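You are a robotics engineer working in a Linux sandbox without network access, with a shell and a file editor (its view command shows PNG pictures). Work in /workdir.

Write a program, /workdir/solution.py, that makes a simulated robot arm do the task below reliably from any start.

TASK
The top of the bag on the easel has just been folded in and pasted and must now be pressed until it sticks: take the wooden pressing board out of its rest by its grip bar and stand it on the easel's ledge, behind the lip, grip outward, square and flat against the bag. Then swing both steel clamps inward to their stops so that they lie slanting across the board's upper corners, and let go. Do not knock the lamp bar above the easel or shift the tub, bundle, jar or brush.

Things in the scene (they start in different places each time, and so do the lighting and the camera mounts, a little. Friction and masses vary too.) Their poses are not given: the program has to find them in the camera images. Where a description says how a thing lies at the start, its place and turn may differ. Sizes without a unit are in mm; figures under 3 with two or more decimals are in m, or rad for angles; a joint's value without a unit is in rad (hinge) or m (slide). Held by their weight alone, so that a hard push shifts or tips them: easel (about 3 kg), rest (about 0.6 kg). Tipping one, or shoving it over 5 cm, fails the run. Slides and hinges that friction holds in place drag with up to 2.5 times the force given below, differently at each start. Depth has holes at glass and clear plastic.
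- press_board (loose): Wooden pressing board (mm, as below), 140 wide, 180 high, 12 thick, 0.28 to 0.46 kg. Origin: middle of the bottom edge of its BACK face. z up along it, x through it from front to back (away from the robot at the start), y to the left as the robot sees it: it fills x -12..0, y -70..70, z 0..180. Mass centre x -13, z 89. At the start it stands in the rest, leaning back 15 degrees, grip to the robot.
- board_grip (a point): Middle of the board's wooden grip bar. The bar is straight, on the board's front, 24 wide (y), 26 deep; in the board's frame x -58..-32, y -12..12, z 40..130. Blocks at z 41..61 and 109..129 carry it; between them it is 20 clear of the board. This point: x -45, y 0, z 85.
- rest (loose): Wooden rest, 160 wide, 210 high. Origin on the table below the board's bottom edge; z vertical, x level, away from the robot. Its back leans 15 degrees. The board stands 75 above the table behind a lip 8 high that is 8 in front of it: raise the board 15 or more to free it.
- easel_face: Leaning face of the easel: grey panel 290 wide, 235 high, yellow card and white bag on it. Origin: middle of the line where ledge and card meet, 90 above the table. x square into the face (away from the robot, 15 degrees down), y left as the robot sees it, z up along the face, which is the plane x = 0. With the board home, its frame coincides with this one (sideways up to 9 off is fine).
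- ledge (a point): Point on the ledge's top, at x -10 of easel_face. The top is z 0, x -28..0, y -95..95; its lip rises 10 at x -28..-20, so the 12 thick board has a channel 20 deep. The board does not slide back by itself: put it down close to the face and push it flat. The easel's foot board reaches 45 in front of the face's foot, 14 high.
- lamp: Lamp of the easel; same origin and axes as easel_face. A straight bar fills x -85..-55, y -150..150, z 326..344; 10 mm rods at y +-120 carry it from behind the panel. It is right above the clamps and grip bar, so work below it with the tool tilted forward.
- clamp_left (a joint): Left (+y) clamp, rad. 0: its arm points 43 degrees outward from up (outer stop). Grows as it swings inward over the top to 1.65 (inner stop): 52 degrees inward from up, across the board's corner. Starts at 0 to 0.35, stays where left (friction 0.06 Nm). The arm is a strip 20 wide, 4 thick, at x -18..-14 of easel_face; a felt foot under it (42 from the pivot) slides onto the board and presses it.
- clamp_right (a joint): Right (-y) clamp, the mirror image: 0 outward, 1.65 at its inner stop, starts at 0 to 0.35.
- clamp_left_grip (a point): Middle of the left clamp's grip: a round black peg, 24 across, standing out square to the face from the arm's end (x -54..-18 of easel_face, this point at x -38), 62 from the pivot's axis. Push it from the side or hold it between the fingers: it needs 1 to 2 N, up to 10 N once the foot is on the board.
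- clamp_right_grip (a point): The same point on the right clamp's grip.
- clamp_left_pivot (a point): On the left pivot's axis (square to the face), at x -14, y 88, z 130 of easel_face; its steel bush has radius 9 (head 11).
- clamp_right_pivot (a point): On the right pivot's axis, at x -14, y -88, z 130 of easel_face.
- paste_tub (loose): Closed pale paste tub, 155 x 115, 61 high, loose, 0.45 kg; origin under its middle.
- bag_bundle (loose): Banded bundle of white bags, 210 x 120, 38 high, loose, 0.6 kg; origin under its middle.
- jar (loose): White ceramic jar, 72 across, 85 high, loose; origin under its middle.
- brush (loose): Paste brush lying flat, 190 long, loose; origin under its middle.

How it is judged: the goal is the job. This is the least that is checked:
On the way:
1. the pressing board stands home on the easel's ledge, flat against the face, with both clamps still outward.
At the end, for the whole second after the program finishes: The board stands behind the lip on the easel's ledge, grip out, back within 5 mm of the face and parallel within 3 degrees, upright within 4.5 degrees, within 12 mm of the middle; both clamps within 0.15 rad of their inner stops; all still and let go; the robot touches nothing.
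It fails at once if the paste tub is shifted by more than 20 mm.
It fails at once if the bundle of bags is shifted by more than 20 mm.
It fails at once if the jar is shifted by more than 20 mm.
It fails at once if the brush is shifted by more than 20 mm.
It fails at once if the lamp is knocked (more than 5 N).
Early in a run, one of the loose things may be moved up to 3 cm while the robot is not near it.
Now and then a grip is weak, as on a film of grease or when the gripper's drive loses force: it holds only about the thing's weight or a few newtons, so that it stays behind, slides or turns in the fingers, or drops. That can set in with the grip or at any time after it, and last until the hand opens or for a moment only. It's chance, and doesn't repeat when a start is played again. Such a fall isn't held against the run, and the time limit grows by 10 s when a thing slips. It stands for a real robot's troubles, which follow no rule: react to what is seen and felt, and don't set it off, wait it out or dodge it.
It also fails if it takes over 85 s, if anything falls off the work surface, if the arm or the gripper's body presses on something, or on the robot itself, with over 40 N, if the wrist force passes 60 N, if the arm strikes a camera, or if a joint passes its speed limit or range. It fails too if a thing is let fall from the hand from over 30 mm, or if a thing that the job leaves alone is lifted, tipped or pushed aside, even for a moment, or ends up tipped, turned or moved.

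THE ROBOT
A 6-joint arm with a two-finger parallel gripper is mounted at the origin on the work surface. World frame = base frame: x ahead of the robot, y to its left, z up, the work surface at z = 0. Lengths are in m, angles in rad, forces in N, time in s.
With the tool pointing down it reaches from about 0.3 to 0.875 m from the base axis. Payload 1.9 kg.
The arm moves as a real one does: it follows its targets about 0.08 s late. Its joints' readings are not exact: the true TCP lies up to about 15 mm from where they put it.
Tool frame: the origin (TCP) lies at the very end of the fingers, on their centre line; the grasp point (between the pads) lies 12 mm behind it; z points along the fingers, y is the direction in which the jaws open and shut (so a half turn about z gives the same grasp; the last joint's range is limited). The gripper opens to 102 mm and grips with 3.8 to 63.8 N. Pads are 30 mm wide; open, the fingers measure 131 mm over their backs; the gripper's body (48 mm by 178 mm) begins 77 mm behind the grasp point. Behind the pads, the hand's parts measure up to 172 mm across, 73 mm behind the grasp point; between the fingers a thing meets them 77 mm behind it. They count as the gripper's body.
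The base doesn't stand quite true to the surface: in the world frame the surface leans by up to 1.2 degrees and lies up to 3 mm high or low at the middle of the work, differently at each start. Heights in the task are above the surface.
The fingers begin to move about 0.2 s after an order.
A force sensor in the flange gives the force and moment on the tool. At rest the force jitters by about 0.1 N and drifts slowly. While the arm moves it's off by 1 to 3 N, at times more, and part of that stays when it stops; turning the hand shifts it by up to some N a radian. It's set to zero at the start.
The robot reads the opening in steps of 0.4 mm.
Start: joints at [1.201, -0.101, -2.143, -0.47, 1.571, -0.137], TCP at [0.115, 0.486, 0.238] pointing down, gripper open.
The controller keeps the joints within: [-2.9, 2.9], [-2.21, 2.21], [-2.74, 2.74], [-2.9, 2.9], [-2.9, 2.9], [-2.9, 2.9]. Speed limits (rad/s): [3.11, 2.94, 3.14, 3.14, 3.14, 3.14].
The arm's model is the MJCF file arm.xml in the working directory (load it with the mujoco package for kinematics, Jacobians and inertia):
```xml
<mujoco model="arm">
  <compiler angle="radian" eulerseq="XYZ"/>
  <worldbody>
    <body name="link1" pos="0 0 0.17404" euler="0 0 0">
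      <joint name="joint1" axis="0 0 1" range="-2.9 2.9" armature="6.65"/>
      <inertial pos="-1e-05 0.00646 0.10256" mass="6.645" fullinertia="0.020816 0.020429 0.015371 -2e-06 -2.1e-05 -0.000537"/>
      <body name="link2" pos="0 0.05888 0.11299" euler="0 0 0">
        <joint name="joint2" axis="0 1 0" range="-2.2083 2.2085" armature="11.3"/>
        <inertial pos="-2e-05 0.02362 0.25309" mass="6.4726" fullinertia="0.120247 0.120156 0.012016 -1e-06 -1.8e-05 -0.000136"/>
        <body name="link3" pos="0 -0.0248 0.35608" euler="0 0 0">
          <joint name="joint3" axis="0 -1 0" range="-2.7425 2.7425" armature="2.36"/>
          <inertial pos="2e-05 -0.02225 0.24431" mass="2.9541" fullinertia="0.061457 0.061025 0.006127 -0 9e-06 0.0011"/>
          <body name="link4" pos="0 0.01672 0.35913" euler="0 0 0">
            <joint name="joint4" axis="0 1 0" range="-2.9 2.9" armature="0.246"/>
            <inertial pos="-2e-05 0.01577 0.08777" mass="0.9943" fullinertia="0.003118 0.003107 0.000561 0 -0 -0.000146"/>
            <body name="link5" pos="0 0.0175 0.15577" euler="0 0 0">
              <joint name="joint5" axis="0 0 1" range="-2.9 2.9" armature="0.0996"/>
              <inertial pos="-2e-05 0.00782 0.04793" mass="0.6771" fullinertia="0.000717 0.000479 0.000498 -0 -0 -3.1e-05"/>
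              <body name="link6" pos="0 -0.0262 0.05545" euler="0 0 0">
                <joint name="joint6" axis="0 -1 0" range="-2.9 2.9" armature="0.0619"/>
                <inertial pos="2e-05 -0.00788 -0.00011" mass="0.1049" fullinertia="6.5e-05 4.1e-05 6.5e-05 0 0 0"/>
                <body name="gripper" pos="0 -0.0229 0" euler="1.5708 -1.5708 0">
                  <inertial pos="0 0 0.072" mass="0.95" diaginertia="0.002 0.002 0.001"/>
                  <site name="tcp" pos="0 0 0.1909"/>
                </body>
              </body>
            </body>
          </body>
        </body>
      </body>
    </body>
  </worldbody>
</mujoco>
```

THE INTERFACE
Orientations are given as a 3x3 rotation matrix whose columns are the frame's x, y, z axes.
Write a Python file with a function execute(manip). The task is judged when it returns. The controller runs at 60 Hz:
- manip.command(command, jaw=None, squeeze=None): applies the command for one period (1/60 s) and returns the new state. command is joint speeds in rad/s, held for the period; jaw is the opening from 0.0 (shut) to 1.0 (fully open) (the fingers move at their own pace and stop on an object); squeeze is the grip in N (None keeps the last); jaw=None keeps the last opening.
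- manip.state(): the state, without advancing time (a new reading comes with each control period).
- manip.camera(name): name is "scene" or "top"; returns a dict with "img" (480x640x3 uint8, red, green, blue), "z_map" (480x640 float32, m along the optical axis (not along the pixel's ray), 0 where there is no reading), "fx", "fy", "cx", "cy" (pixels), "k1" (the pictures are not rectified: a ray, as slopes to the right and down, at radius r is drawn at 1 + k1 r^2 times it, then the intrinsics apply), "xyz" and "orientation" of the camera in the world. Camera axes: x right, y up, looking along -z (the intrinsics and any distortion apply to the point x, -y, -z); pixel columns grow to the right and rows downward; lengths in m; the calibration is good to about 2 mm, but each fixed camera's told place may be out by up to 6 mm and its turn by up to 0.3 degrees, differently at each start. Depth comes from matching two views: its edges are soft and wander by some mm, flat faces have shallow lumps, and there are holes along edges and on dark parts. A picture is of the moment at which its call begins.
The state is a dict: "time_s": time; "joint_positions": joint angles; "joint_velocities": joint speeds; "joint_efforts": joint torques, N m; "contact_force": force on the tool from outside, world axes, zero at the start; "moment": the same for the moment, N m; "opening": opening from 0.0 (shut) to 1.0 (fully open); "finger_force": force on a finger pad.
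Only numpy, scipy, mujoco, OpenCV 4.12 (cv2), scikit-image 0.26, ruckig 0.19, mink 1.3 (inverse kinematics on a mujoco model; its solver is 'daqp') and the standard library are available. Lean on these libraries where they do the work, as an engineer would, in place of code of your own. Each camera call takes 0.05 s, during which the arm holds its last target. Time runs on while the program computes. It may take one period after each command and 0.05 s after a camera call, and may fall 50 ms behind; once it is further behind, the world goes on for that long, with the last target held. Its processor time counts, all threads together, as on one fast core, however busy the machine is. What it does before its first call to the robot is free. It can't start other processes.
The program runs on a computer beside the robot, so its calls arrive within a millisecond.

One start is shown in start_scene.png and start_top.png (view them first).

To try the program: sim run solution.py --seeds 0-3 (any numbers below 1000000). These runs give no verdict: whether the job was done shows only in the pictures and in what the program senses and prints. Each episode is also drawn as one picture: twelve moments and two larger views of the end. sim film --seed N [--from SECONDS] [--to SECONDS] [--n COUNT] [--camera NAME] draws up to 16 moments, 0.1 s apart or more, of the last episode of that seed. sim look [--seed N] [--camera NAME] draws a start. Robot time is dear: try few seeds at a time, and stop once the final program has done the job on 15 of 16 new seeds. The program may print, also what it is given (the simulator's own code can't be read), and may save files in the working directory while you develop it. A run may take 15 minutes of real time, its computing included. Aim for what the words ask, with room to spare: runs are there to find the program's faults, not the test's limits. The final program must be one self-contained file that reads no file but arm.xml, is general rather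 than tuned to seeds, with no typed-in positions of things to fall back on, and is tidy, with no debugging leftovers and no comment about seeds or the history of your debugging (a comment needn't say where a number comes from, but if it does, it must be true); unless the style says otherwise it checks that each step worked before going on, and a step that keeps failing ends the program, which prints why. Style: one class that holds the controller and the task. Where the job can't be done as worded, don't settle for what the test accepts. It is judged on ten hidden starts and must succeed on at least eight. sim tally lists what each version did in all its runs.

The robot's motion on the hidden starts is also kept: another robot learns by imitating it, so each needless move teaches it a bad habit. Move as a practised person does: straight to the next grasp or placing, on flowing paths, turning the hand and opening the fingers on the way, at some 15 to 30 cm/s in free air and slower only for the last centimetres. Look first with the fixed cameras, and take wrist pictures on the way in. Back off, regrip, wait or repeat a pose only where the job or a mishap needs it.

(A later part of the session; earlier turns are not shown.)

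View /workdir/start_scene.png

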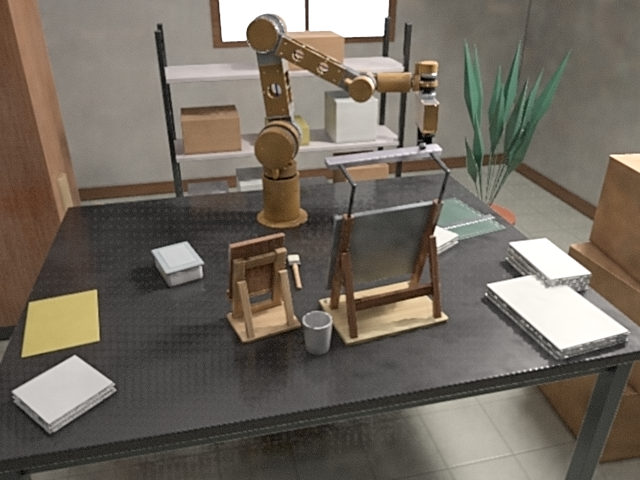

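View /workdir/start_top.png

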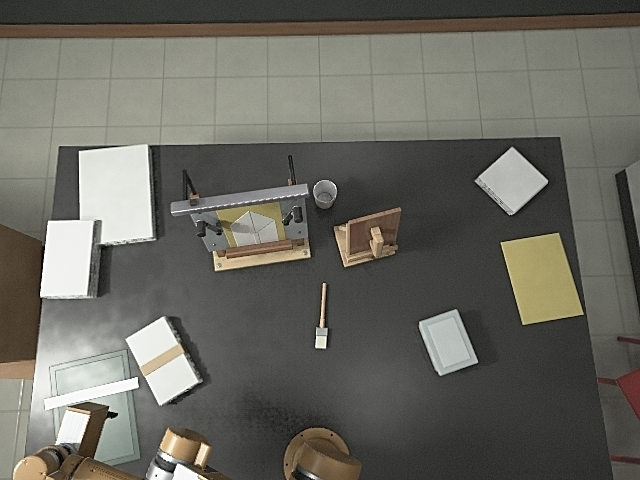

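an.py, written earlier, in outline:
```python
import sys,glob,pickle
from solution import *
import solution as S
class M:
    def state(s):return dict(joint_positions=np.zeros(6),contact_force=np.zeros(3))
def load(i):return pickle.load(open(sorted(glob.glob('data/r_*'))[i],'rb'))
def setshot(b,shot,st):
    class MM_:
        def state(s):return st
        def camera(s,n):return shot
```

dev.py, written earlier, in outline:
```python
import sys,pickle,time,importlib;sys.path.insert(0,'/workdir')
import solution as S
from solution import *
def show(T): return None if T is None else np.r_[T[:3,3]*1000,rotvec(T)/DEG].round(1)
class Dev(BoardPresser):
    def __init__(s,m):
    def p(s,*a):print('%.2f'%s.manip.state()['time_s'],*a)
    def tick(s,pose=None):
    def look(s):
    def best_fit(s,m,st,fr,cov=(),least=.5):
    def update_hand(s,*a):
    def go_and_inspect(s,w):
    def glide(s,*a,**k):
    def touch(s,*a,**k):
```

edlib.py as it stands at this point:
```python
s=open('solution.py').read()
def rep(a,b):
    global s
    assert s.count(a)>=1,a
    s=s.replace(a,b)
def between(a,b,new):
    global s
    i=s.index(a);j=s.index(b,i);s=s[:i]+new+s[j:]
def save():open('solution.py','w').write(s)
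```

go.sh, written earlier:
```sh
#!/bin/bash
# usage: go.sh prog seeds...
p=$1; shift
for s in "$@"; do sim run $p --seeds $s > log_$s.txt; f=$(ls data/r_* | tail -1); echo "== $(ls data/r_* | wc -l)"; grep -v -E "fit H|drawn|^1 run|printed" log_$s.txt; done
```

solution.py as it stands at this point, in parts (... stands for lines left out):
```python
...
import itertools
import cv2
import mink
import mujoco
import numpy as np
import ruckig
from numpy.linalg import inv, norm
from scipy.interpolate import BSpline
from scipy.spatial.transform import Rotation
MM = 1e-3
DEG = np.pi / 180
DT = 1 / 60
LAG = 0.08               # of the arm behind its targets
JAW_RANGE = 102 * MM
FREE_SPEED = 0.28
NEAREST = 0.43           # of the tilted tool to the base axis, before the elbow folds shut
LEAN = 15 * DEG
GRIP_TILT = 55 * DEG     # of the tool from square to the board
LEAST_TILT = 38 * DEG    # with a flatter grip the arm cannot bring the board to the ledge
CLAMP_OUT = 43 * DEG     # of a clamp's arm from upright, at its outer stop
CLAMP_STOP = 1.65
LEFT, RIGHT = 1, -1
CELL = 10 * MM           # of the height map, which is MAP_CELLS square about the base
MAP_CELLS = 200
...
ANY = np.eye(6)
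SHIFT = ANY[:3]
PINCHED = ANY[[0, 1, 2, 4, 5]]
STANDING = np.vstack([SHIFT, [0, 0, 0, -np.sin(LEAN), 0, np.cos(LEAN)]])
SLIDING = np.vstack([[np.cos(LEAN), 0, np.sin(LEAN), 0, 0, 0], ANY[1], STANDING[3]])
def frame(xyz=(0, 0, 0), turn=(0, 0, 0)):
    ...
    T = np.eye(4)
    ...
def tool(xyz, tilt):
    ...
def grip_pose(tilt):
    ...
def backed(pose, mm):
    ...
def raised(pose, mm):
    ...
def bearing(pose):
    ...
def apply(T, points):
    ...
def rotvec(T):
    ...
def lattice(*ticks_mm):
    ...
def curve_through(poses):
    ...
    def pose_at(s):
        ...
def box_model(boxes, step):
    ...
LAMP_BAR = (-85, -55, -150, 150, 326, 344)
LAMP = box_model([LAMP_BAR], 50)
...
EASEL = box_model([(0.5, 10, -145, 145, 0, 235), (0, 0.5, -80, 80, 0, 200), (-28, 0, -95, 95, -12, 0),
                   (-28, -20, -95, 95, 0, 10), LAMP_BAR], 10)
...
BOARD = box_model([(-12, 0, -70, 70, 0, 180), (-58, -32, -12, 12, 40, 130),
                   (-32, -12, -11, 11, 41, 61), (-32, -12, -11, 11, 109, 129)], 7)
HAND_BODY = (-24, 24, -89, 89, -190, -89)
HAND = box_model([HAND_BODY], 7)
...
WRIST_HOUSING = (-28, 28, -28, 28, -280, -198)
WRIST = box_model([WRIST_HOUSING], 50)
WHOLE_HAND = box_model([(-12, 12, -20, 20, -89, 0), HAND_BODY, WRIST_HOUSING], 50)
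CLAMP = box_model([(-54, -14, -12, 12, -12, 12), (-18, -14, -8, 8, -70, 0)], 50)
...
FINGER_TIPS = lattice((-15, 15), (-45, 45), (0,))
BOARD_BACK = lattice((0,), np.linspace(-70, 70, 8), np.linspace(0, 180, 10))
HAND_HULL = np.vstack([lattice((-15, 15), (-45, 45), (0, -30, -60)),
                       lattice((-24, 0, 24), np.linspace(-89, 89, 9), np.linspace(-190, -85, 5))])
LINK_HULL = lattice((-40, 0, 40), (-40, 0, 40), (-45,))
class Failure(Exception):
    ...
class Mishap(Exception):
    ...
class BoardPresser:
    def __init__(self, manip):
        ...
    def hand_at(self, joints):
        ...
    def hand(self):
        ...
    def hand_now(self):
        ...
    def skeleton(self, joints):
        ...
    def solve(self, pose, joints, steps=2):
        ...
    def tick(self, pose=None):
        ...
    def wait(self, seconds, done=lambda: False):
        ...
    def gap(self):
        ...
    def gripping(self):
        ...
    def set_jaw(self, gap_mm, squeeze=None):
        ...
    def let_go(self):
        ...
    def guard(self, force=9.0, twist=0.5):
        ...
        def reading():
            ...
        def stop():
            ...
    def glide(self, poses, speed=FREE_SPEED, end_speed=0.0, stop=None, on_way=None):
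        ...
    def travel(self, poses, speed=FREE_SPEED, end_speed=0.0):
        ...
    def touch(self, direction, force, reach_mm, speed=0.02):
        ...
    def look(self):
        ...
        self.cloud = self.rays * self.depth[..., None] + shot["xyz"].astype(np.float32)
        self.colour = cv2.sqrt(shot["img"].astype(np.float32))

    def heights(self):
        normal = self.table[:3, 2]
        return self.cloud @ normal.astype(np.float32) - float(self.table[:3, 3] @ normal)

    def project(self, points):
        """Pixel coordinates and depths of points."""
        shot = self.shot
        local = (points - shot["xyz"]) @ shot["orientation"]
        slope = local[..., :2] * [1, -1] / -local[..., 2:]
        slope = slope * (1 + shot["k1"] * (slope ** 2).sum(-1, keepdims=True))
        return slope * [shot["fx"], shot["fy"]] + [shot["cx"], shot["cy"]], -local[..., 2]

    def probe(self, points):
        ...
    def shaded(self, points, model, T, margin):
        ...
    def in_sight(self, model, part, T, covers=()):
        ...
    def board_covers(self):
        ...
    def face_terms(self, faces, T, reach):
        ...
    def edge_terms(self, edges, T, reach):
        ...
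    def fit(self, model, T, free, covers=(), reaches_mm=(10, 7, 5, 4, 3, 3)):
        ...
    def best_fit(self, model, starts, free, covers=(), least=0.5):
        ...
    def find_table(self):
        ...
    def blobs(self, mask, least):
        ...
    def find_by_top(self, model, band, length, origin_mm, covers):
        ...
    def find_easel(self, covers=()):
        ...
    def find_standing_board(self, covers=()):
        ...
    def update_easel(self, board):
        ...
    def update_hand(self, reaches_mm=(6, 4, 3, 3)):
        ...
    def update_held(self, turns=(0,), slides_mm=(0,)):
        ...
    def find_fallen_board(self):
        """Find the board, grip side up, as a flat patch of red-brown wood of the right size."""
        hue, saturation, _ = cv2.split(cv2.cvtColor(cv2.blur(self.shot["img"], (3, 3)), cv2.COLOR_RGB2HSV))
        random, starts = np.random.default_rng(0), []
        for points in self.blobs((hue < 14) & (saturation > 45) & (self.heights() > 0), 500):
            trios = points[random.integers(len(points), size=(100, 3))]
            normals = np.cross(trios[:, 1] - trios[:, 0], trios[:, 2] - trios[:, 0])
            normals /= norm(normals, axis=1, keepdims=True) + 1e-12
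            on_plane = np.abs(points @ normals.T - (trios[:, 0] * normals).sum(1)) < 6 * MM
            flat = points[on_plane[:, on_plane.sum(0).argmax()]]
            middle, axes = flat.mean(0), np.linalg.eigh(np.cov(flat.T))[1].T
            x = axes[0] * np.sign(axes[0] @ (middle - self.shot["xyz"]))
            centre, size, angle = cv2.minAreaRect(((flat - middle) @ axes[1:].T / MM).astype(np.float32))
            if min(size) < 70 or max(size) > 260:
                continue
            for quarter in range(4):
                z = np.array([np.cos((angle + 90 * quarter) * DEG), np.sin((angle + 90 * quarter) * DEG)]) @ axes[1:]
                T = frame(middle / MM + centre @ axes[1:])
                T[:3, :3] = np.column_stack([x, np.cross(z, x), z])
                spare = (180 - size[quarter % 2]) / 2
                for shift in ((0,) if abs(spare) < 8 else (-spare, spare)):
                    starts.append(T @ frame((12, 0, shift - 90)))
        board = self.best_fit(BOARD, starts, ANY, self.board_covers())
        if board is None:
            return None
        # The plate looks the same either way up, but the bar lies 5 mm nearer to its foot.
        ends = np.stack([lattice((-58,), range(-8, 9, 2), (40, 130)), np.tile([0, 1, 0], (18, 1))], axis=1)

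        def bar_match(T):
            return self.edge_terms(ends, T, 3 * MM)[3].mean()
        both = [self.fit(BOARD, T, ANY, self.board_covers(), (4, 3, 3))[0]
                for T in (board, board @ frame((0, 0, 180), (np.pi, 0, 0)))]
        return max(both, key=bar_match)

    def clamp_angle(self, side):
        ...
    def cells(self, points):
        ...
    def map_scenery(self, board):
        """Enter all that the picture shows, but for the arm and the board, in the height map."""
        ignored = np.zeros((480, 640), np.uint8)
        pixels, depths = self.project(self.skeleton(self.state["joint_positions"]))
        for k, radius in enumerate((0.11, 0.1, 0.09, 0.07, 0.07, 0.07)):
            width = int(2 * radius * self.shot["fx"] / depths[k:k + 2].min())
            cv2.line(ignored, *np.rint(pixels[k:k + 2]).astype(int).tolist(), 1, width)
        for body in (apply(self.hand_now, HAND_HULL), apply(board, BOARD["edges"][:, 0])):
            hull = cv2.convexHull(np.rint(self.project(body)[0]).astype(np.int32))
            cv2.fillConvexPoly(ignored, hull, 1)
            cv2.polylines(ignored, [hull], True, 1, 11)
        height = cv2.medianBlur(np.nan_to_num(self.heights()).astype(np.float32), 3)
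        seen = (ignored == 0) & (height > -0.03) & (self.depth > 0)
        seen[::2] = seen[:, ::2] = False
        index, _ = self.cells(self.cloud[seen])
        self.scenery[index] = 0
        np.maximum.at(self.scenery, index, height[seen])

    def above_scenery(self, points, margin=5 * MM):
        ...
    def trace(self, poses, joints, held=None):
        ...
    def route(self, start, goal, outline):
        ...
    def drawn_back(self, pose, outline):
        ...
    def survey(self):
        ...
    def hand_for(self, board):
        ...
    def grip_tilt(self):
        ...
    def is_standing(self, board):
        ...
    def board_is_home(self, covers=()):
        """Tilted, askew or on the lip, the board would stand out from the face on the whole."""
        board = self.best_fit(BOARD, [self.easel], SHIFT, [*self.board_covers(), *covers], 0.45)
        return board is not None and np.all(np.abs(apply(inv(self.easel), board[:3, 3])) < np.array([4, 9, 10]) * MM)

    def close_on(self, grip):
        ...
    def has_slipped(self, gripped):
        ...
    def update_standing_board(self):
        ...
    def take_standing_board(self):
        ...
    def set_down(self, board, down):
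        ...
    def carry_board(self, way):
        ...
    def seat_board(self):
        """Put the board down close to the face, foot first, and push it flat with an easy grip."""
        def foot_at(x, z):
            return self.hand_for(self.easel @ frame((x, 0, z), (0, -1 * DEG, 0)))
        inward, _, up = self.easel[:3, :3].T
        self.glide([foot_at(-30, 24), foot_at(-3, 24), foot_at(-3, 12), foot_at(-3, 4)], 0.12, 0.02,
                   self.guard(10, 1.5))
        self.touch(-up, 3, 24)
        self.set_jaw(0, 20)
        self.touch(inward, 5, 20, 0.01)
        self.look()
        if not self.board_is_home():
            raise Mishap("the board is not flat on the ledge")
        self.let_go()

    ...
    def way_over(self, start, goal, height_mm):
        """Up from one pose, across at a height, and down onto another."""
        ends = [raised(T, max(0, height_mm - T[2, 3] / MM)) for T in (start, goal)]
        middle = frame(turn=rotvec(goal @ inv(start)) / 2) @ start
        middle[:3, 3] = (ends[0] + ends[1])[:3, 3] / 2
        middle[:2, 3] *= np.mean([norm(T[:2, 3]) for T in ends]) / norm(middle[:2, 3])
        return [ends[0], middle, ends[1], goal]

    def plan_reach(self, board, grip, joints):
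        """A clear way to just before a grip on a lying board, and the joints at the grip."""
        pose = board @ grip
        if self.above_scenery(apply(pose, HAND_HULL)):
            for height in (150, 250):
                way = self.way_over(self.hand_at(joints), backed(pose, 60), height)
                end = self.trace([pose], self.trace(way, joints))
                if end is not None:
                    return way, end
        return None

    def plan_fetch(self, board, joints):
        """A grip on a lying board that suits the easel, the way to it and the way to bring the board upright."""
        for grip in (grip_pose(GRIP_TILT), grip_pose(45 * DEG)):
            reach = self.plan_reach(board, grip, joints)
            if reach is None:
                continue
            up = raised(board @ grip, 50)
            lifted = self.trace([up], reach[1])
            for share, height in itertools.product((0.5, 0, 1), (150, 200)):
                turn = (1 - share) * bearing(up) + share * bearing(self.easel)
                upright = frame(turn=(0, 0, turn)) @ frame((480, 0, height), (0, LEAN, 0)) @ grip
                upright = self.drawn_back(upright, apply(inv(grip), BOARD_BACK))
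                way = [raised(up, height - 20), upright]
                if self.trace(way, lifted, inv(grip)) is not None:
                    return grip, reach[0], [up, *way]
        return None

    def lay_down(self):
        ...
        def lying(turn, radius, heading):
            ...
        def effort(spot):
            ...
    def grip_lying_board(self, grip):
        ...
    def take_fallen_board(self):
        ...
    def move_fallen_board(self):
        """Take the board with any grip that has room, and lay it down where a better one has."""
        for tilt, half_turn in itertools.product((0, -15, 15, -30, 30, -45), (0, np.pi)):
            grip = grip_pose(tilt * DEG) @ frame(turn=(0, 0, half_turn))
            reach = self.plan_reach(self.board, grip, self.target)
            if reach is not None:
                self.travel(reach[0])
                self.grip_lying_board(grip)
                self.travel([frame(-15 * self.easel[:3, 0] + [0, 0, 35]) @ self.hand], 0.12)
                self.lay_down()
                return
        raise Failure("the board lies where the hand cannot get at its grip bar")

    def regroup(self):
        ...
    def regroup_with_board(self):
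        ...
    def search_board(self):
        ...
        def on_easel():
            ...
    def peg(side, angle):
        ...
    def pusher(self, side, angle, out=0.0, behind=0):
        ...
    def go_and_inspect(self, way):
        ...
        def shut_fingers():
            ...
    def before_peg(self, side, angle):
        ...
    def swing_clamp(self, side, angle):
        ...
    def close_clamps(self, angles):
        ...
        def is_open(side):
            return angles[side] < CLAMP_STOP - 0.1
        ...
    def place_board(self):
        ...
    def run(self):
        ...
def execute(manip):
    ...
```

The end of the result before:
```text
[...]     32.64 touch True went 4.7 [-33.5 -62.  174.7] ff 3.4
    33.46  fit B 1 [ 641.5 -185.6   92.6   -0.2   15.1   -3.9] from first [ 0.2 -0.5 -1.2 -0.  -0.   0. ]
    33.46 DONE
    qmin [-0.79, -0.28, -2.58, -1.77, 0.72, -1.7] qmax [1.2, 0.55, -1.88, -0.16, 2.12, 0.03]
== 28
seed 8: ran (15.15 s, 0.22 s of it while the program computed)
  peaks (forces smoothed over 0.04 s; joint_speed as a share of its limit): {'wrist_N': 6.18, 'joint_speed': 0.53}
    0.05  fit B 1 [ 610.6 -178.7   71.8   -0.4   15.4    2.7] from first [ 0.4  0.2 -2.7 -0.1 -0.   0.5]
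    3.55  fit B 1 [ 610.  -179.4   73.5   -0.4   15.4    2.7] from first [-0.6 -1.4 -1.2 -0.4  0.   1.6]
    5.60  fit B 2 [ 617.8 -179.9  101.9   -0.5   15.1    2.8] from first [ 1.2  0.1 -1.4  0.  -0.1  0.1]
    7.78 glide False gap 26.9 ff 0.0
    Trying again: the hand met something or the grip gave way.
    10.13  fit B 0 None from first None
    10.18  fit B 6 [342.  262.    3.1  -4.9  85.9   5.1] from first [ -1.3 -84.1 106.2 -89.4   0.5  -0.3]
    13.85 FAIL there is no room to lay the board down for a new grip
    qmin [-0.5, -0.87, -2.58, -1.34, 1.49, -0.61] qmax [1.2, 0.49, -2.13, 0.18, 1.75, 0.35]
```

```bash
cd /workdir; cat > t9.py <<'E'
from an import *
from dev import show
import time
log,shots=load(int(sys.argv[1]));b=BoardPresser(M())
setshot(b,*shots[0][:2]);b.table=b.find_table();b.easel=b.find_easel();b.rest=b.board=b.find_standing_board();b.map_scenery(b.board)
setshot(b,*shots[-1][:2]);b.offset=log[-1][3];B=b.find_fallen_board();b.update_easel(B);b.map_scenery(B);print(show(B))
h=cv2.applyColorMap((np.sqrt(np.clip(b.scenery,0,.3)/.3)*255).astype('u1'),cv2.COLORMAP_TURBO);h[b.scenery<.008]=0
h[b.cells(apply(B,BOARD_BACK))[0]]=255
h=cv2.resize(h[190:90:-1,170:30:-1],None,fx=7,fy=7,interpolation=0)
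cv2.imwrite('pics/a.png',np.hstack([h,cv2.resize(b.shot['img'][...,::-1],(933,700))]))
E
python t9.py 27
```

View /workdir/pics/a.png

```text
[342.  262.    3.1  -4.9  85.9   5.2]
```

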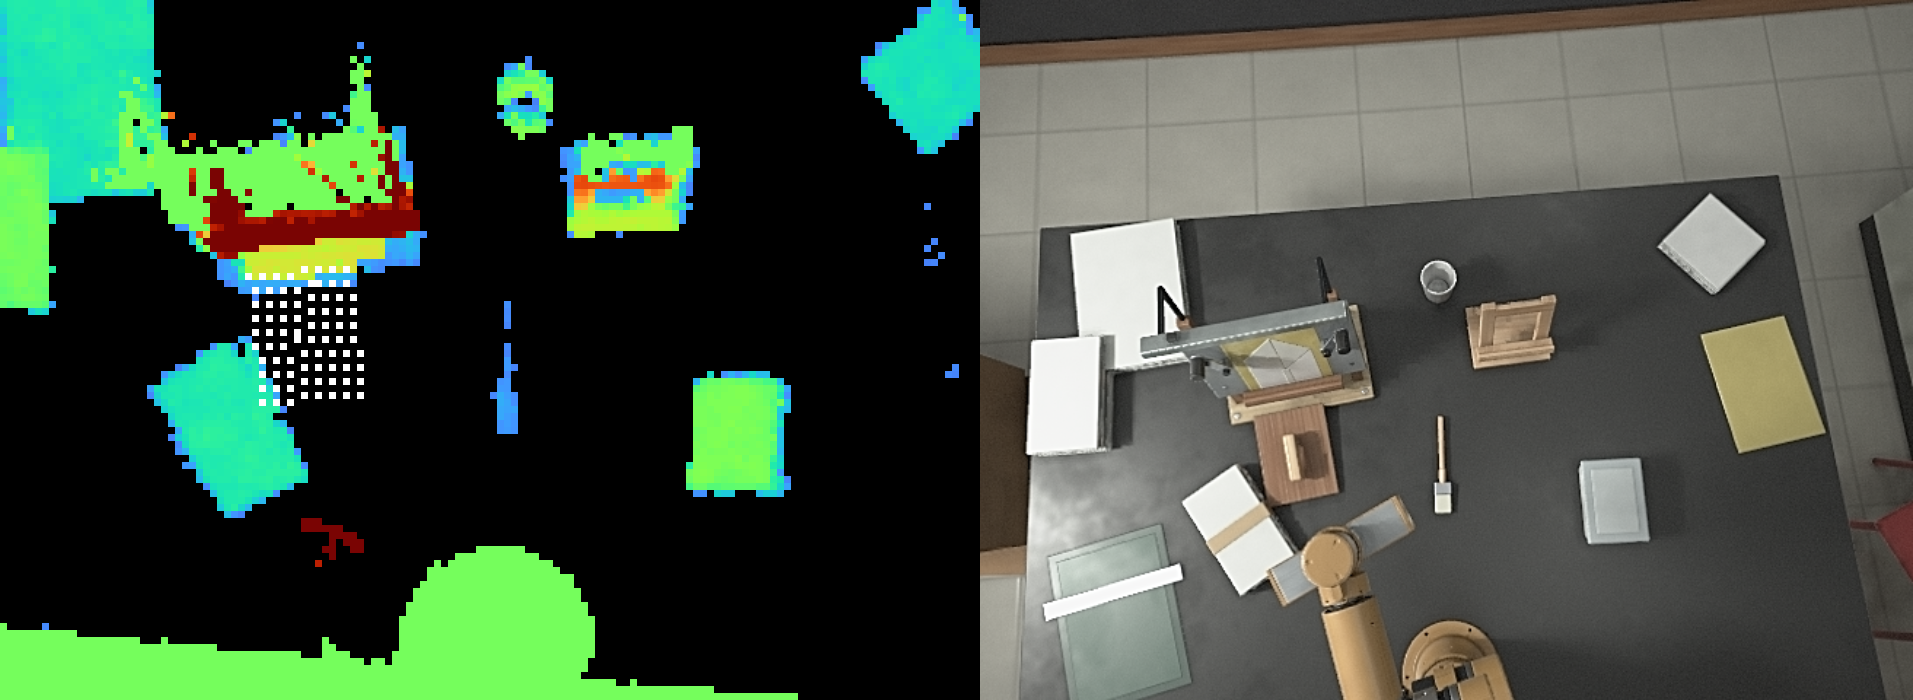

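```bash
cd /workdir; python - <<'E'
from edlib import *
rep('(0.11, 0.1, 0.09, 0.07, 0.07, 0.07)','(0.12, 0.13, 0.12, 0.1, 0.08, 0.08)')
rep('''        seen = (ignored == 0)''','''        coloured = self.hue_and_saturation()[1] > 70
        height[coloured] = np.maximum(height[coloured], 12 * MM)    # the depths can miss a thin handle
        seen = (ignored == 0)''')
rep('''        hue, saturation, _ = cv2.split(cv2.cvtColor(cv2.blur(self.shot["img"], (3, 3)), cv2.COLOR_RGB2HSV))
''','''        hue, saturation = self.hue_and_saturation()
''')
rep('''    def project(self''','''    def hue_and_saturation(self):
        return cv2.split(cv2.cvtColor(cv2.blur(self.shot["img"], (3, 3)), cv2.COLOR_RGB2HSV))[:2]

    def project(self''')
rep('''    def plan_reach(''','''    def way_free(self, board, grip):
        """Lifts a lying board, drawing it out from under the easel or the rest as far as it takes."""
        for back, up in itertools.product(range(0, 121, 20), (35, 55)):
            lift = frame(-back * (self.easel @ frame(turn=(0, -LEAN, 0)))[:3, 0] + [0, 0, up])
            if self.above_scenery(apply(lift @ board, BOARD_BACK)):
                return [frame(-0.2 * back * self.easel[:3, 0] + [0, 0, up]) @ board @ grip, lift @ board @ grip]
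        return [raised(board @ grip, 35), raised(board @ grip, 70)]

    def plan_reach(''')
rep('''            up = raised(board @ grip, 50)
            lifted = self.trace([up], reach[1])
''','''            free = self.way_free(board, grip)
            up, lifted = free[-1], self.trace(free, reach[1])
''')
rep('return grip, reach[0], [up, *way]','return grip, reach[0], free + way')
rep('''                self.travel([frame(-15 * self.easel[:3, 0] + [0, 0, 35]) @ self.hand], 0.12)
''','''                self.travel(self.way_free(self.board, grip), 0.12)
''')
rep('''        self.glide([foot_at(-30, 24), foot_at(-3, 24), foot_at(-3, 12), foot_at(-3, 4)], 0.12, 0.02,
                   self.guard(10, 1.5))
        self.touch(-up, 3, 24)
''','''        way = [foot_at(-30, 24), foot_at(-3, 24), foot_at(-3, 12), foot_at(-3, 4)]
        self.glide(way, 0.12, 0.02, self.guard(10, 1.5))
        if abs((way[-1] - self.hand)[:3, 3] @ inward) > 4 * MM:
            raise Mishap("the board met something or slipped on its way to the ledge")
        self.touch(-up, 3, 30)
''')
rep('[4, 9, 10]','[4, 9, 14]')
save()
E
cat > t10.py <<'E'
from an import *
from dev import show
import time,collections
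rng=np.random.default_rng(int(sys.argv[1]))
class P(BoardPresser):
    def travel(s,way,*a):
        L,pose,_=curve_through([s.hand,*way]);s.dist+=L
        for x in np.linspace(0,L,int(L/.01)+3):s.target=s.solve(pose(x),s.target,3)
        s.state['joint_positions']=s.target
        if norm((s.hand-way[-1])[:3,3])>.004 or norm(rotvec(inv(s.hand)@way[-1]))>.06:s.note+=' MISS%.0f'%(norm(rotvec(inv(s.hand)@way[-1]))/DEG)
    def close_on(s,g):s.travel([s.board@g]);s.held=inv(g);s.note+=' g%.0f'%(s.grip_tilt()/DEG);return True
    def set_down(s,b,d):s.travel([s.hand_for(b)]);s.held=None;s.board=b
res=collections.Counter()
for i in (16,17,19,20,21,22,24,25,26,27):
    log,shots=load(i);b=P(M())
    setshot(b,*shots[0][:2]);b.table=b.find_table();b.easel=b.find_easel();b.rest=b.board=b.find_standing_board();b.map_scenery(b.board)
    print('leak',(b.scenery[100:140,60:140]>.1).sum())
    n=0
    while n<6:
        u=rng.uniform(0,1);lv=(b.easel if u>.5 else b.rest)@frame(turn=(0,-LEAN,0))
        p=apply(inv(b.table),(1-u)*b.rest[:3,3]+u*b.easel[:3,3]);p[0]=min(p[0],lv[0,3])-rng.uniform(.12,.2)
        B=b.table@frame((p[0]*1000,p[1]*1000,0),(0,0,rng.normal(0,.3)))@frame((-85,0,0),(0,np.pi/2,0))
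        hs=b.scenery[b.cells(apply(B,BOARD_BACK))[0]]
        if (hs>.016).mean()>.1:continue
        n+=1;b.board=B;b.held=None;b.note='';b.dist=0
        b.target=b.solve(frame(turn=(0,0,bearing(B)))@tool((300,0,350),np.pi/2),np.array([0,-.5,-2.2,0,1.57,0]),30);t=time.process_time()
        try:b.take_fallen_board();r='ok'
        except (Failure,Mishap) as e:r=str(e)
        res[r]+=1;print(i,(p[:2]*1000).round(),r,b.note,'%.1fs len %.1f'%(time.process_time()-t,b.dist))
print(res)
E
OMP_NUM_THREADS=1 python t10.py 0
```

```text
leak 0
16 [387. -26.] ok  g-0 g55 0.3s len 1.5
16 [416. 221.] ok  g55 0.0s len 0.8
16 [350. -14.] ok  g15 g55 0.4s len 1.4
16 [ 344. -145.] ok  g-0 g45 0.6s len 1.5
16 [ 406. -114.] ok  g-0 g55 0.4s len 1.6
16 [400. 158.] ok  g55 0.0s len 0.8
leak 0
17 [402. -19.] ok  g-0 g55 0.2s len 1.3
17 [385. -75.] ok  g55 0.0s len 0.7
17 [394.  82.] ok  g-0 g55 0.5s len 1.4
17 [370. 199.] ok  g-0 g45 0.7s len 1.4
17 [394. 105.] ok  g-0 g45 0.7s len 1.4
17 [383. 116.] ok  g-0 g55 0.7s len 1.5
leak 0
19 [334.  20.] ok  g55 0.0s len 0.8
19 [359.  68.] ok  g55 0.0s len 0.8
19 [388. -20.] ok  g-0 MISS4 g45 0.2s len 1.5
19 [ 401. -131.] ok  g-0 g45 0.3s len 1.5
19 [338. 170.] ok  g55 0.0s len 0.8
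19 [335. 112.] ok  g55 0.0s len 0.7
leak 0
20 [506.  29.] ok  g55 0.0s len 0.8
20 [ 444. -157.] ok  g-0 g45 0.7s len 1.4
20 [496.   1.] ok  g55 0.0s len 0.8
20 [438. -70.] ok  g-0 g55 0.7s len 1.4
20 [454.  84.] ok  g55 0.0s len 0.8
20 [487. 122.] ok  g55 0.0s len 0.8
leak 0
21 [395.  -5.] ok  g55 0.0s len 0.8
21 [ 348. -189.] ok  g-0 g55 0.5s len 1.5
21 [ 384. -110.] ok  g-0 g45 0.7s len 1.5
21 [ 391. -119.] ok  g-0 g45 0.4s len 1.5
21 [349. -95.] ok  g15 g55 0.7s len 1.5
21 [ 350. -101.] ok  g-0 g55 0.3s len 1.5
leak 0
22 [474. 174.] ok  g55 0.0s len 0.8
22 [ 477. -149.] ok  g-0 g45 0.5s len 1.5
22 [ 424. -125.] ok  g-0 g45 0.7s len 1.4
22 [467. 100.] ok  g55 0.0s len 0.8
22 [486.  88.] ok  g55 0.0s len 0.8
22 [ 486. -140.] ok  g-0 g45 0.6s len 1.5
leak 0
24 [440. -58.] ok  g-0 g45 0.5s len 1.4
24 [424. 198.] ok  g55 0.0s len 0.8
24 [ 437. -192.] ok  g-0 g45 0.6s len 1.5
24 [455. 177.] ok  g55 0.0s len 0.8
24 [ 398. -208.] ok  g-0 g45 0.5s len 1.4
24 [404. 102.] ok  g55 0.0s len 0.8
leak 0
25 [ 439. -193.] ok  g55 0.0s len 0.8
25 [397. -28.] ok  g-0 g55 0.3s len 1.4
25 [ 429. -130.] ok  g-0 g45 0.4s len 1.4
25 [385.  -0.] the board lies where the hand cannot get at its grip bar  0.0s len 0.0
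25 [414. -29.] ok  g-0 g45 0.4s len 1.5
25 [ 430. -185.] ok  g55 0.0s len 0.8
leak 0
26 [385. 196.] ok  g55 0.0s len 0.8
26 [ 513. -104.] ok  g-0 g45 0.3s len 1.4
26 [398. 182.] ok  g55 0.0s len 0.8
26 [428. -56.] ok  g-0 g45 0.4s len 1.3
26 [ 511. -118.] ok  g-0 g45 0.3s len 1.4
26 [411.  48.] ok  g55 0.0s len 0.8
leak 0
27 [402. 159.] ok  g-0 g55 0.5s len 1.5
27 [356. 197.] ok  g-0 g55 0.5s len 1.5
27 [388. -29.] ok  g45 0.1s len 0.7
27 [408. -99.] ok  g55 0.0s len 0.8
27 [350. 112.] ok  g-0 g55 0.6s len 1.5
27 [358. 147.] ok  g-0 g55 0.4s len 1.5
Counter({'ok': 59, 'the board lies where the hand cannot get at its grip bar': 1})
```

```bash
cd /workdir; sed -i 's/CLAMP_STOP - 0.1$/CLAMP_STOP - 0.08/' solution.py; cat > t11.py <<'E'
from an import *
from dev import show
hull=np.vstack([HAND['edges'][:,0],HAND['faces'][:,0]])
for i in (16,17,19,20,21,22,24,25,26):
    log,shots=load(i);b=BoardPresser(M());best=(9,0);bw=(9,0)
    lo,hi=LAMP['bounds'][0].T
    for tag,st,tg,off,z,E in log[::2]:
        b.offset=off;p=apply(inv(E)@b.hand_at(st['joint_positions']),hull)
        best=min(best,(norm(p-np.clip(p,lo,hi),axis=1).min(),st['time_s']))
        w=b.skeleton(st['joint_positions'])[3:];w=apply(inv(E),np.vstack([w,(w[1:]+w[:-1])/2]));bw=min(bw,(norm(w-np.clip(w,lo,hi),axis=1).min()-.045,st['time_s']))
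    print(i,'lamp: body %.0f mm at %.1f, wrist %.0f at %.1f'%(best[0]*1000,best[1],bw[0]*1000,bw[1]))
for i in (22,25,27):
    log,shots=load(i);b=BoardPresser(M());setshot(b,*shots[0][:2]);b.table=b.find_table();b.easel=b.find_easel()
    for sh in shots[3:5]:
        setshot(b,*sh[:2]);B=b.find_fallen_board()
        if B is None:continue
        ends = np.stack([lattice((-58,), range(-8, 9, 2), (40, 130)), np.tile([0, 1, 0], (18, 1))], axis=1)
        print(i,show(B),[round(b.edge_terms(ends,b.fit(BOARD,T,ANY,b.board_covers(),(4,3,3))[0],.003)[3].mean(),2) for T in (B,B@frame((0,0,180),(np.pi,0,0)))])
E
python t11.py;  i(){ echo "$1">inj.json; ./go.sh inj.py $2 | grep -v clamps; }; i '["drop",0.95,0.3]' 17; i '["drop",3.0,0.3]' 18; i '["weak",3.5,99]' 19;  i '["drop",2.6,0.3]' 8
```

```text
16 lamp: body 41 mm at 12.9, wrist 57 at 7.8
17 lamp: body 41 mm at 13.7, wrist 56 at 8.3
19 lamp: body 40 mm at 13.4, wrist 55 at 7.3
20 lamp: body 41 mm at 23.0, wrist 51 at 10.5
21 lamp: body 40 mm at 24.1, wrist 77 at 28.1
22 lamp: body 41 mm at 34.4, wrist 70 at 17.9
24 lamp: body 41 mm at 19.2, wrist 58 at 9.6
25 lamp: body 41 mm at 30.0, wrist 78 at 29.6
26 lamp: body 41 mm at 32.1, wrist 57 at 22.4
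22 [ 374.7 -143.2   -3.3    2.1   90.8   -2.8] [np.float64(0.74), np.float64(0.03)]
22 [ 374.7 -143.1   -3.8    2.3   90.7   -2.6] [np.float64(0.7), np.float64(0.03)]
25 [ 404.2 -103.1   -7.3   17.    88.2  -16.6] [np.float64(0.64), np.float64(0.07)]
25 [ 404.3 -102.9   -7.6   17.3   88.1  -16.3] [np.float64(0.63), np.float64(0.1)]
27 [342.2 261.8   1.7  -4.8  85.9   5.6] [np.float64(0.6), np.float64(0.04)]
27 [342.  262.    3.1  -4.9  85.9   5.2] [np.float64(0.59), np.float64(0.02)]
== 29
seed 17: ran (30.7 s, 0.07 s of it while the program computed)
  peaks (forces smoothed over 0.04 s; joint_speed as a share of its limit): {'wrist_N': 12.79, 'joint_speed': 0.45}
    0.05  fit B 1 [ 578.7 -181.5   68.4    1.    14.9    0.7] from first [-0.6 -1.3  1.3 -0.  -0.   0.1]
    3.52  fit B 1 [ 579.  -181.7   67.9    1.    14.9    0.1] from first [-0.2 -0.4  0.9 -0.2 -0.   0.6]
    5.57  fit B 2 [ 583.1 -181.6   98.6    0.8   15.6   -0.4] from first [-2.5  1.5 -0.5  0.   1.  -0.5]
    6.12 glide False gap 26.9 ff 0.1
    Trying again: the hand met something or the grip gave way.
    8.62  fit B 1 [ 581.2 -171.6   87.8    1.    14.9    0.4] from first [-9.   1.4 18.9 -0.2  0.   0.6]
    10.40  fit B 1 [ 581.7 -172.8   86.3    1.    14.9    0.5] from first [-6.   1.8 18.3 -0.2  0.   0.7]
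    12.43  fit B 2 [ 565.7 -173.1  109.4    0.7   23.9    0.2] from first [-20.1   0.7 -12.8   0.    9.3  -0.4]
    Gripping again: the grip was weak.
    13.68 touch False went 14.0 [  -9.  -302.2   -5.9] ff 59.9
    14.22  fit B 1 [ 584.3 -169.3   69.4    0.9   14.9    0.8] from first [-0.9  0.8  2.1 -0.3 -0.   1.1]
    15.75  fit B 2 [ 586.5 -169.1   98.3    0.7   16.2   -0. ] from first [-3.8  1.5 -2.3  0.   1.6 -0.8]
    17.73  fit B 1 [511.4 128.2 124.8   0.6  15.7   3.8] from first [-1.   1.8 -2.8  0.   0.7  0.1]
    19.27 touch True went 5.7 [-2.   0.   0.4] ff 60.0
    19.58 touch True went 2.2 [0.2 0.1 0.8] ff 20.0
    19.63  fit B 1 [571.8 129.5  84.5   0.6  14.9   3.6] from first [ 0.3  0.5 -4.   0.  -0.  -0. ]
    21.75  fit B 1 [572.5 127.9  87.9   0.5  14.9   3.8] from first [ 0.4 -0.7 -0.5 -0.  -0.   0. ]
    24.15 touch True went 5.1 [-33.3  61.7 174.5] ff 3.7
    26.23  fit B 1 [572.  129.2  87.5   0.6  14.9   3.7] from first [ 0.1  0.8 -1.  -0.  -0.  -0. ]
    28.53 touch True went 3.7 [-33.  -62.5 178. ] ff 4.6
    29.33  fit B 1 [572.1 127.8  87.3   0.6  14.9   3.4] from first [-0.2 -1.  -1.2  0.   0.   0. ]
    29.33 DONE
    qmin [-0.55, -0.85, -2.59, -1.87, 1.09, -0.6] qmax [1.2, 0.43, -2.14, 0.18, 2.08, 0.39]
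== 30
seed 18: ran (19.9 s, 0.33 s of it while the program computed)
  peaks (forces smoothed over 0.04 s; joint_speed as a share of its limit): {'wrist_N': 10.18, 'joint_speed': 0.49}
    0.05  fit B 1 [583.3 200.4  72.1  -0.7  14.    7.6] from first [-1.   1.3 -0.9  0.2 -0.  -0.7]
    2.43  fit B 1 [583.2 200.5  72.1  -0.8  14.    8.1] from first [-0.6  1.3 -0.8  0.4  0.  -1.3]
    4.45  fit B 2 [588.8 201.5 103.   -0.8  13.9   8.1] from first [-0.8  0.2  0.5  0.   0.2  0.1]
    6.72  fit B 1 [ 513.9 -185.   120.1    1.8   15.6   -9.8] from first [-3.4 -0.3 -3.8 -0.   1.5 -0.5]
    6.98 glide False gap 26.9 ff 0.0
    Trying again: the board met something or slipped on its way to the ledge.
    9.45  fit B 0 None from first None
    9.50  fit B 6 [ 328.2 -246.9   -9.    -4.7   88.7    3. ] from first [ -0.5  91.1 107.2  88.8   1.6  -1.5]
    12.67 glide False gap 23.7 ff 30.7
    Trying again: the hand met something or the grip gave way.
    13.28  fit B 18 None from first None
    Trying again: the board cannot be made out in the fingers.
    14.47  fit B 18 None from first None
    Trying again: the board cannot be made out in the fingers.
    15.64  fit B 18 None from first None
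    Trying again: the board cannot be made out in the fingers.
    16.82  fit B 18 None from first None
    Trying again: the board cannot be made out in the fingers.
    17.98  fit B 18 None from first None
    Trying again: the board cannot be made out in the fingers.
    18.55 FAIL the board could not be put on the easel: the board cannot be made out in the fingers
    qmin [-0.69, -0.88, -2.57, -1.44, 1.52, -0.77] qmax [1.2, 0.47, -2.14, 0.21, 1.71, 0.1]
== 31
seed 19: ran (36.33 s, 0.35 s of it while the program computed)
  peaks (forces smoothed over 0.04 s; joint_speed as a share of its limit): {'wrist_N': 15.94, 'joint_speed': 0.53}
    0.05  fit B 1 [627.2 202.4  73.8   0.1  14.3   4. ] from first [-1.7  1.4 -0.7 -0.3  0.   1. ]
    2.55  fit B 1 [626.7 200.7  75.1   0.   14.3   4.4] from first [-0.8 -0.8  0.9 -0.1  0.   0.2]
    4.58  fit B 2 [628.1 201.1 103.2   0.   16.2   4.4] from first [-4.5  0.4 -4.2  0.   2.4 -0. ]
    6.75  fit B 1 [ 589.2 -157.3  120.8    2.1   16.7  -10.9] from first [-5.2 -0.9 -4.5  0.   2.4 -1.1]
    7.38 glide False gap 24.1 ff 3.8
    Trying again: the board met something or slipped on its way to the ledge.
    8.01  fit B 18 [ 628.  -160.7  107.7    2.2   23.1  -10.6] from first [-43.6   1.2 -13.7  -0.6  24.9  -1.1]
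    10.18  fit B 1 [ 522.  -145.9  127.6    5.6   54.1   -7.7] from first [-71.7  -0.3 -11.1   0.1  39.9   1. ]
    10.18  fit B 9 [ 527.9 -146.7  124.7    5.4   51.8   -7.9] from first [-15.   -0.2 -15.3  -0.1   9.6  -0.2]
    Trying again: the board has turned in the fingers.
    10.78  fit B 18 [ 526.  -148.5  130.     4.2   53.5   -8.1] from first [-30.3  -2.9  -8.1  -1.2  16.9  -0.8]
    14.88 touch True went 0.7 [-151.    62.2 -129. ] ff 3.8
    23.00  fit B 1 [ 589.4 -157.8  116.7    1.9   15.8  -11.3] from first [-3.4 -1.5 -6.2  0.   1.4 -1.5]
    24.50 touch True went 5.1 [-2.2 -0.1  1.4] ff 60.0
    25.30 touch True went 7.0 [ 5.6 -1.4  3.4] ff 20.0
    25.35  fit B 1 [ 656.1 -166.3   85.1    2.    14.3   -9.7] from first [ 3.8  1.   2.8 -0.  -0.  -0. ]
    27.45  fit B 1 [ 656.5 -167.4   84.3    1.9   14.3   -9.2] from first [-0.   0.7  1.  -0.  -0.  -0. ]
    29.95 touch True went 6.4 [-33.   61.  173.5] ff 4.8
    32.00  fit B 1 [ 656.5 -166.6   85.2    1.9   14.3   -9. ] from first [-0.5  2.   1.7 -0.   0.  -0. ]
    34.15 touch True went 2.7 [-33.4 -62.8 177.4] ff 3.2
    34.95  fit B 1 [ 656.6 -168.8   83.5    1.9   14.3   -8.9] from first [ 0.3 -0.2  0.2 -0.   0.   0. ]
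    34.95 DONE
    qmin [-0.86, -0.25, -2.59, -1.79, 1.23, -0.55] qmax [1.2, 0.55, -1.82, 0.09, 2.29, 1.17]
== 32
seed 8: ran (38.57 s, 0.63 s of it while the program computed)
  peaks (forces smoothed over 0.04 s; joint_speed as a share of its limit): {'wrist_N': 17.82, 'joint_speed': 0.53}
    0.05  fit B 1 [ 610.6 -178.7   71.8   -0.4   15.4    2.7] from first [ 0.4  0.2 -2.7 -0.1 -0.   0.5]
    3.55  fit B 1 [ 610.  -179.4   73.5   -0.4   15.4    2.7] from first [-0.6 -1.4 -1.2 -0.4  0.   1.6]
    5.60  fit B 2 [ 617.8 -179.9  101.9   -0.5   15.1    2.8] from first [ 1.2  0.1 -1.4  0.  -0.1  0.1]
    7.78 glide False gap 26.9 ff 0.0
    Trying again: the hand met something or the grip gave way.
    10.13  fit B 0 None from first None
    10.18  fit B 6 [342.  262.    3.1  -4.9  85.9   5.1] from first [ -1.3 -84.1 106.2 -89.4   0.5  -0.3]
    17.09 touch True went 2.7 [-215.5   25.8 -147.1] ff 59.9
    25.09  fit B 1 [497.  256.  120.3  -1.   18.3   6.9] from first [ -5.1   1.1 -10.5   0.    2.8   0.4]
    25.09  fit B 9 [497.9 256.4 120.1  -0.8  18.    7.2] from first [-19.6   0.5 -17.4   0.2  11.7   0.2]
    26.77 touch True went 7.7 [-2.2  0.6 -1.6] ff 60.0
    27.48 touch True went 6.0 [4.4 1.2 0.4] ff 20.0
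    27.52  fit B 1 [564.6 262.   87.2  -0.9  15.4   6.4] from first [ 3.9  2.4 -1.1 -0.  -0.   0. ]
    29.62  fit B 1 [565.1 261.2  87.6  -0.8  15.4   6.3] from first [ 1.8  1.6 -1.3  0.   0.  -0. ]
    32.02 touch True went 5.1 [-33.5  61.7 174.6] ff 3.9
    34.09  fit B 1 [564.9 261.6  87.9  -0.8  15.4   6. ] from first [ 1.3  1.9 -1.   0.   0.  -0. ]
    36.39 touch True went 4.1 [-33.  -62.1 175.4] ff 3.2
    37.19  fit B 1 [563.8 260.   90.7  -0.8  15.4   6. ] from first [-1.1  0.7  1.2 -0.   0.   0. ]
    37.19 DONE
    qmin [-0.5, -0.87, -2.59, -1.83, 1.0, -0.61] qmax [1.2, 0.51, -1.92, 0.18, 2.24, 1.23]
```

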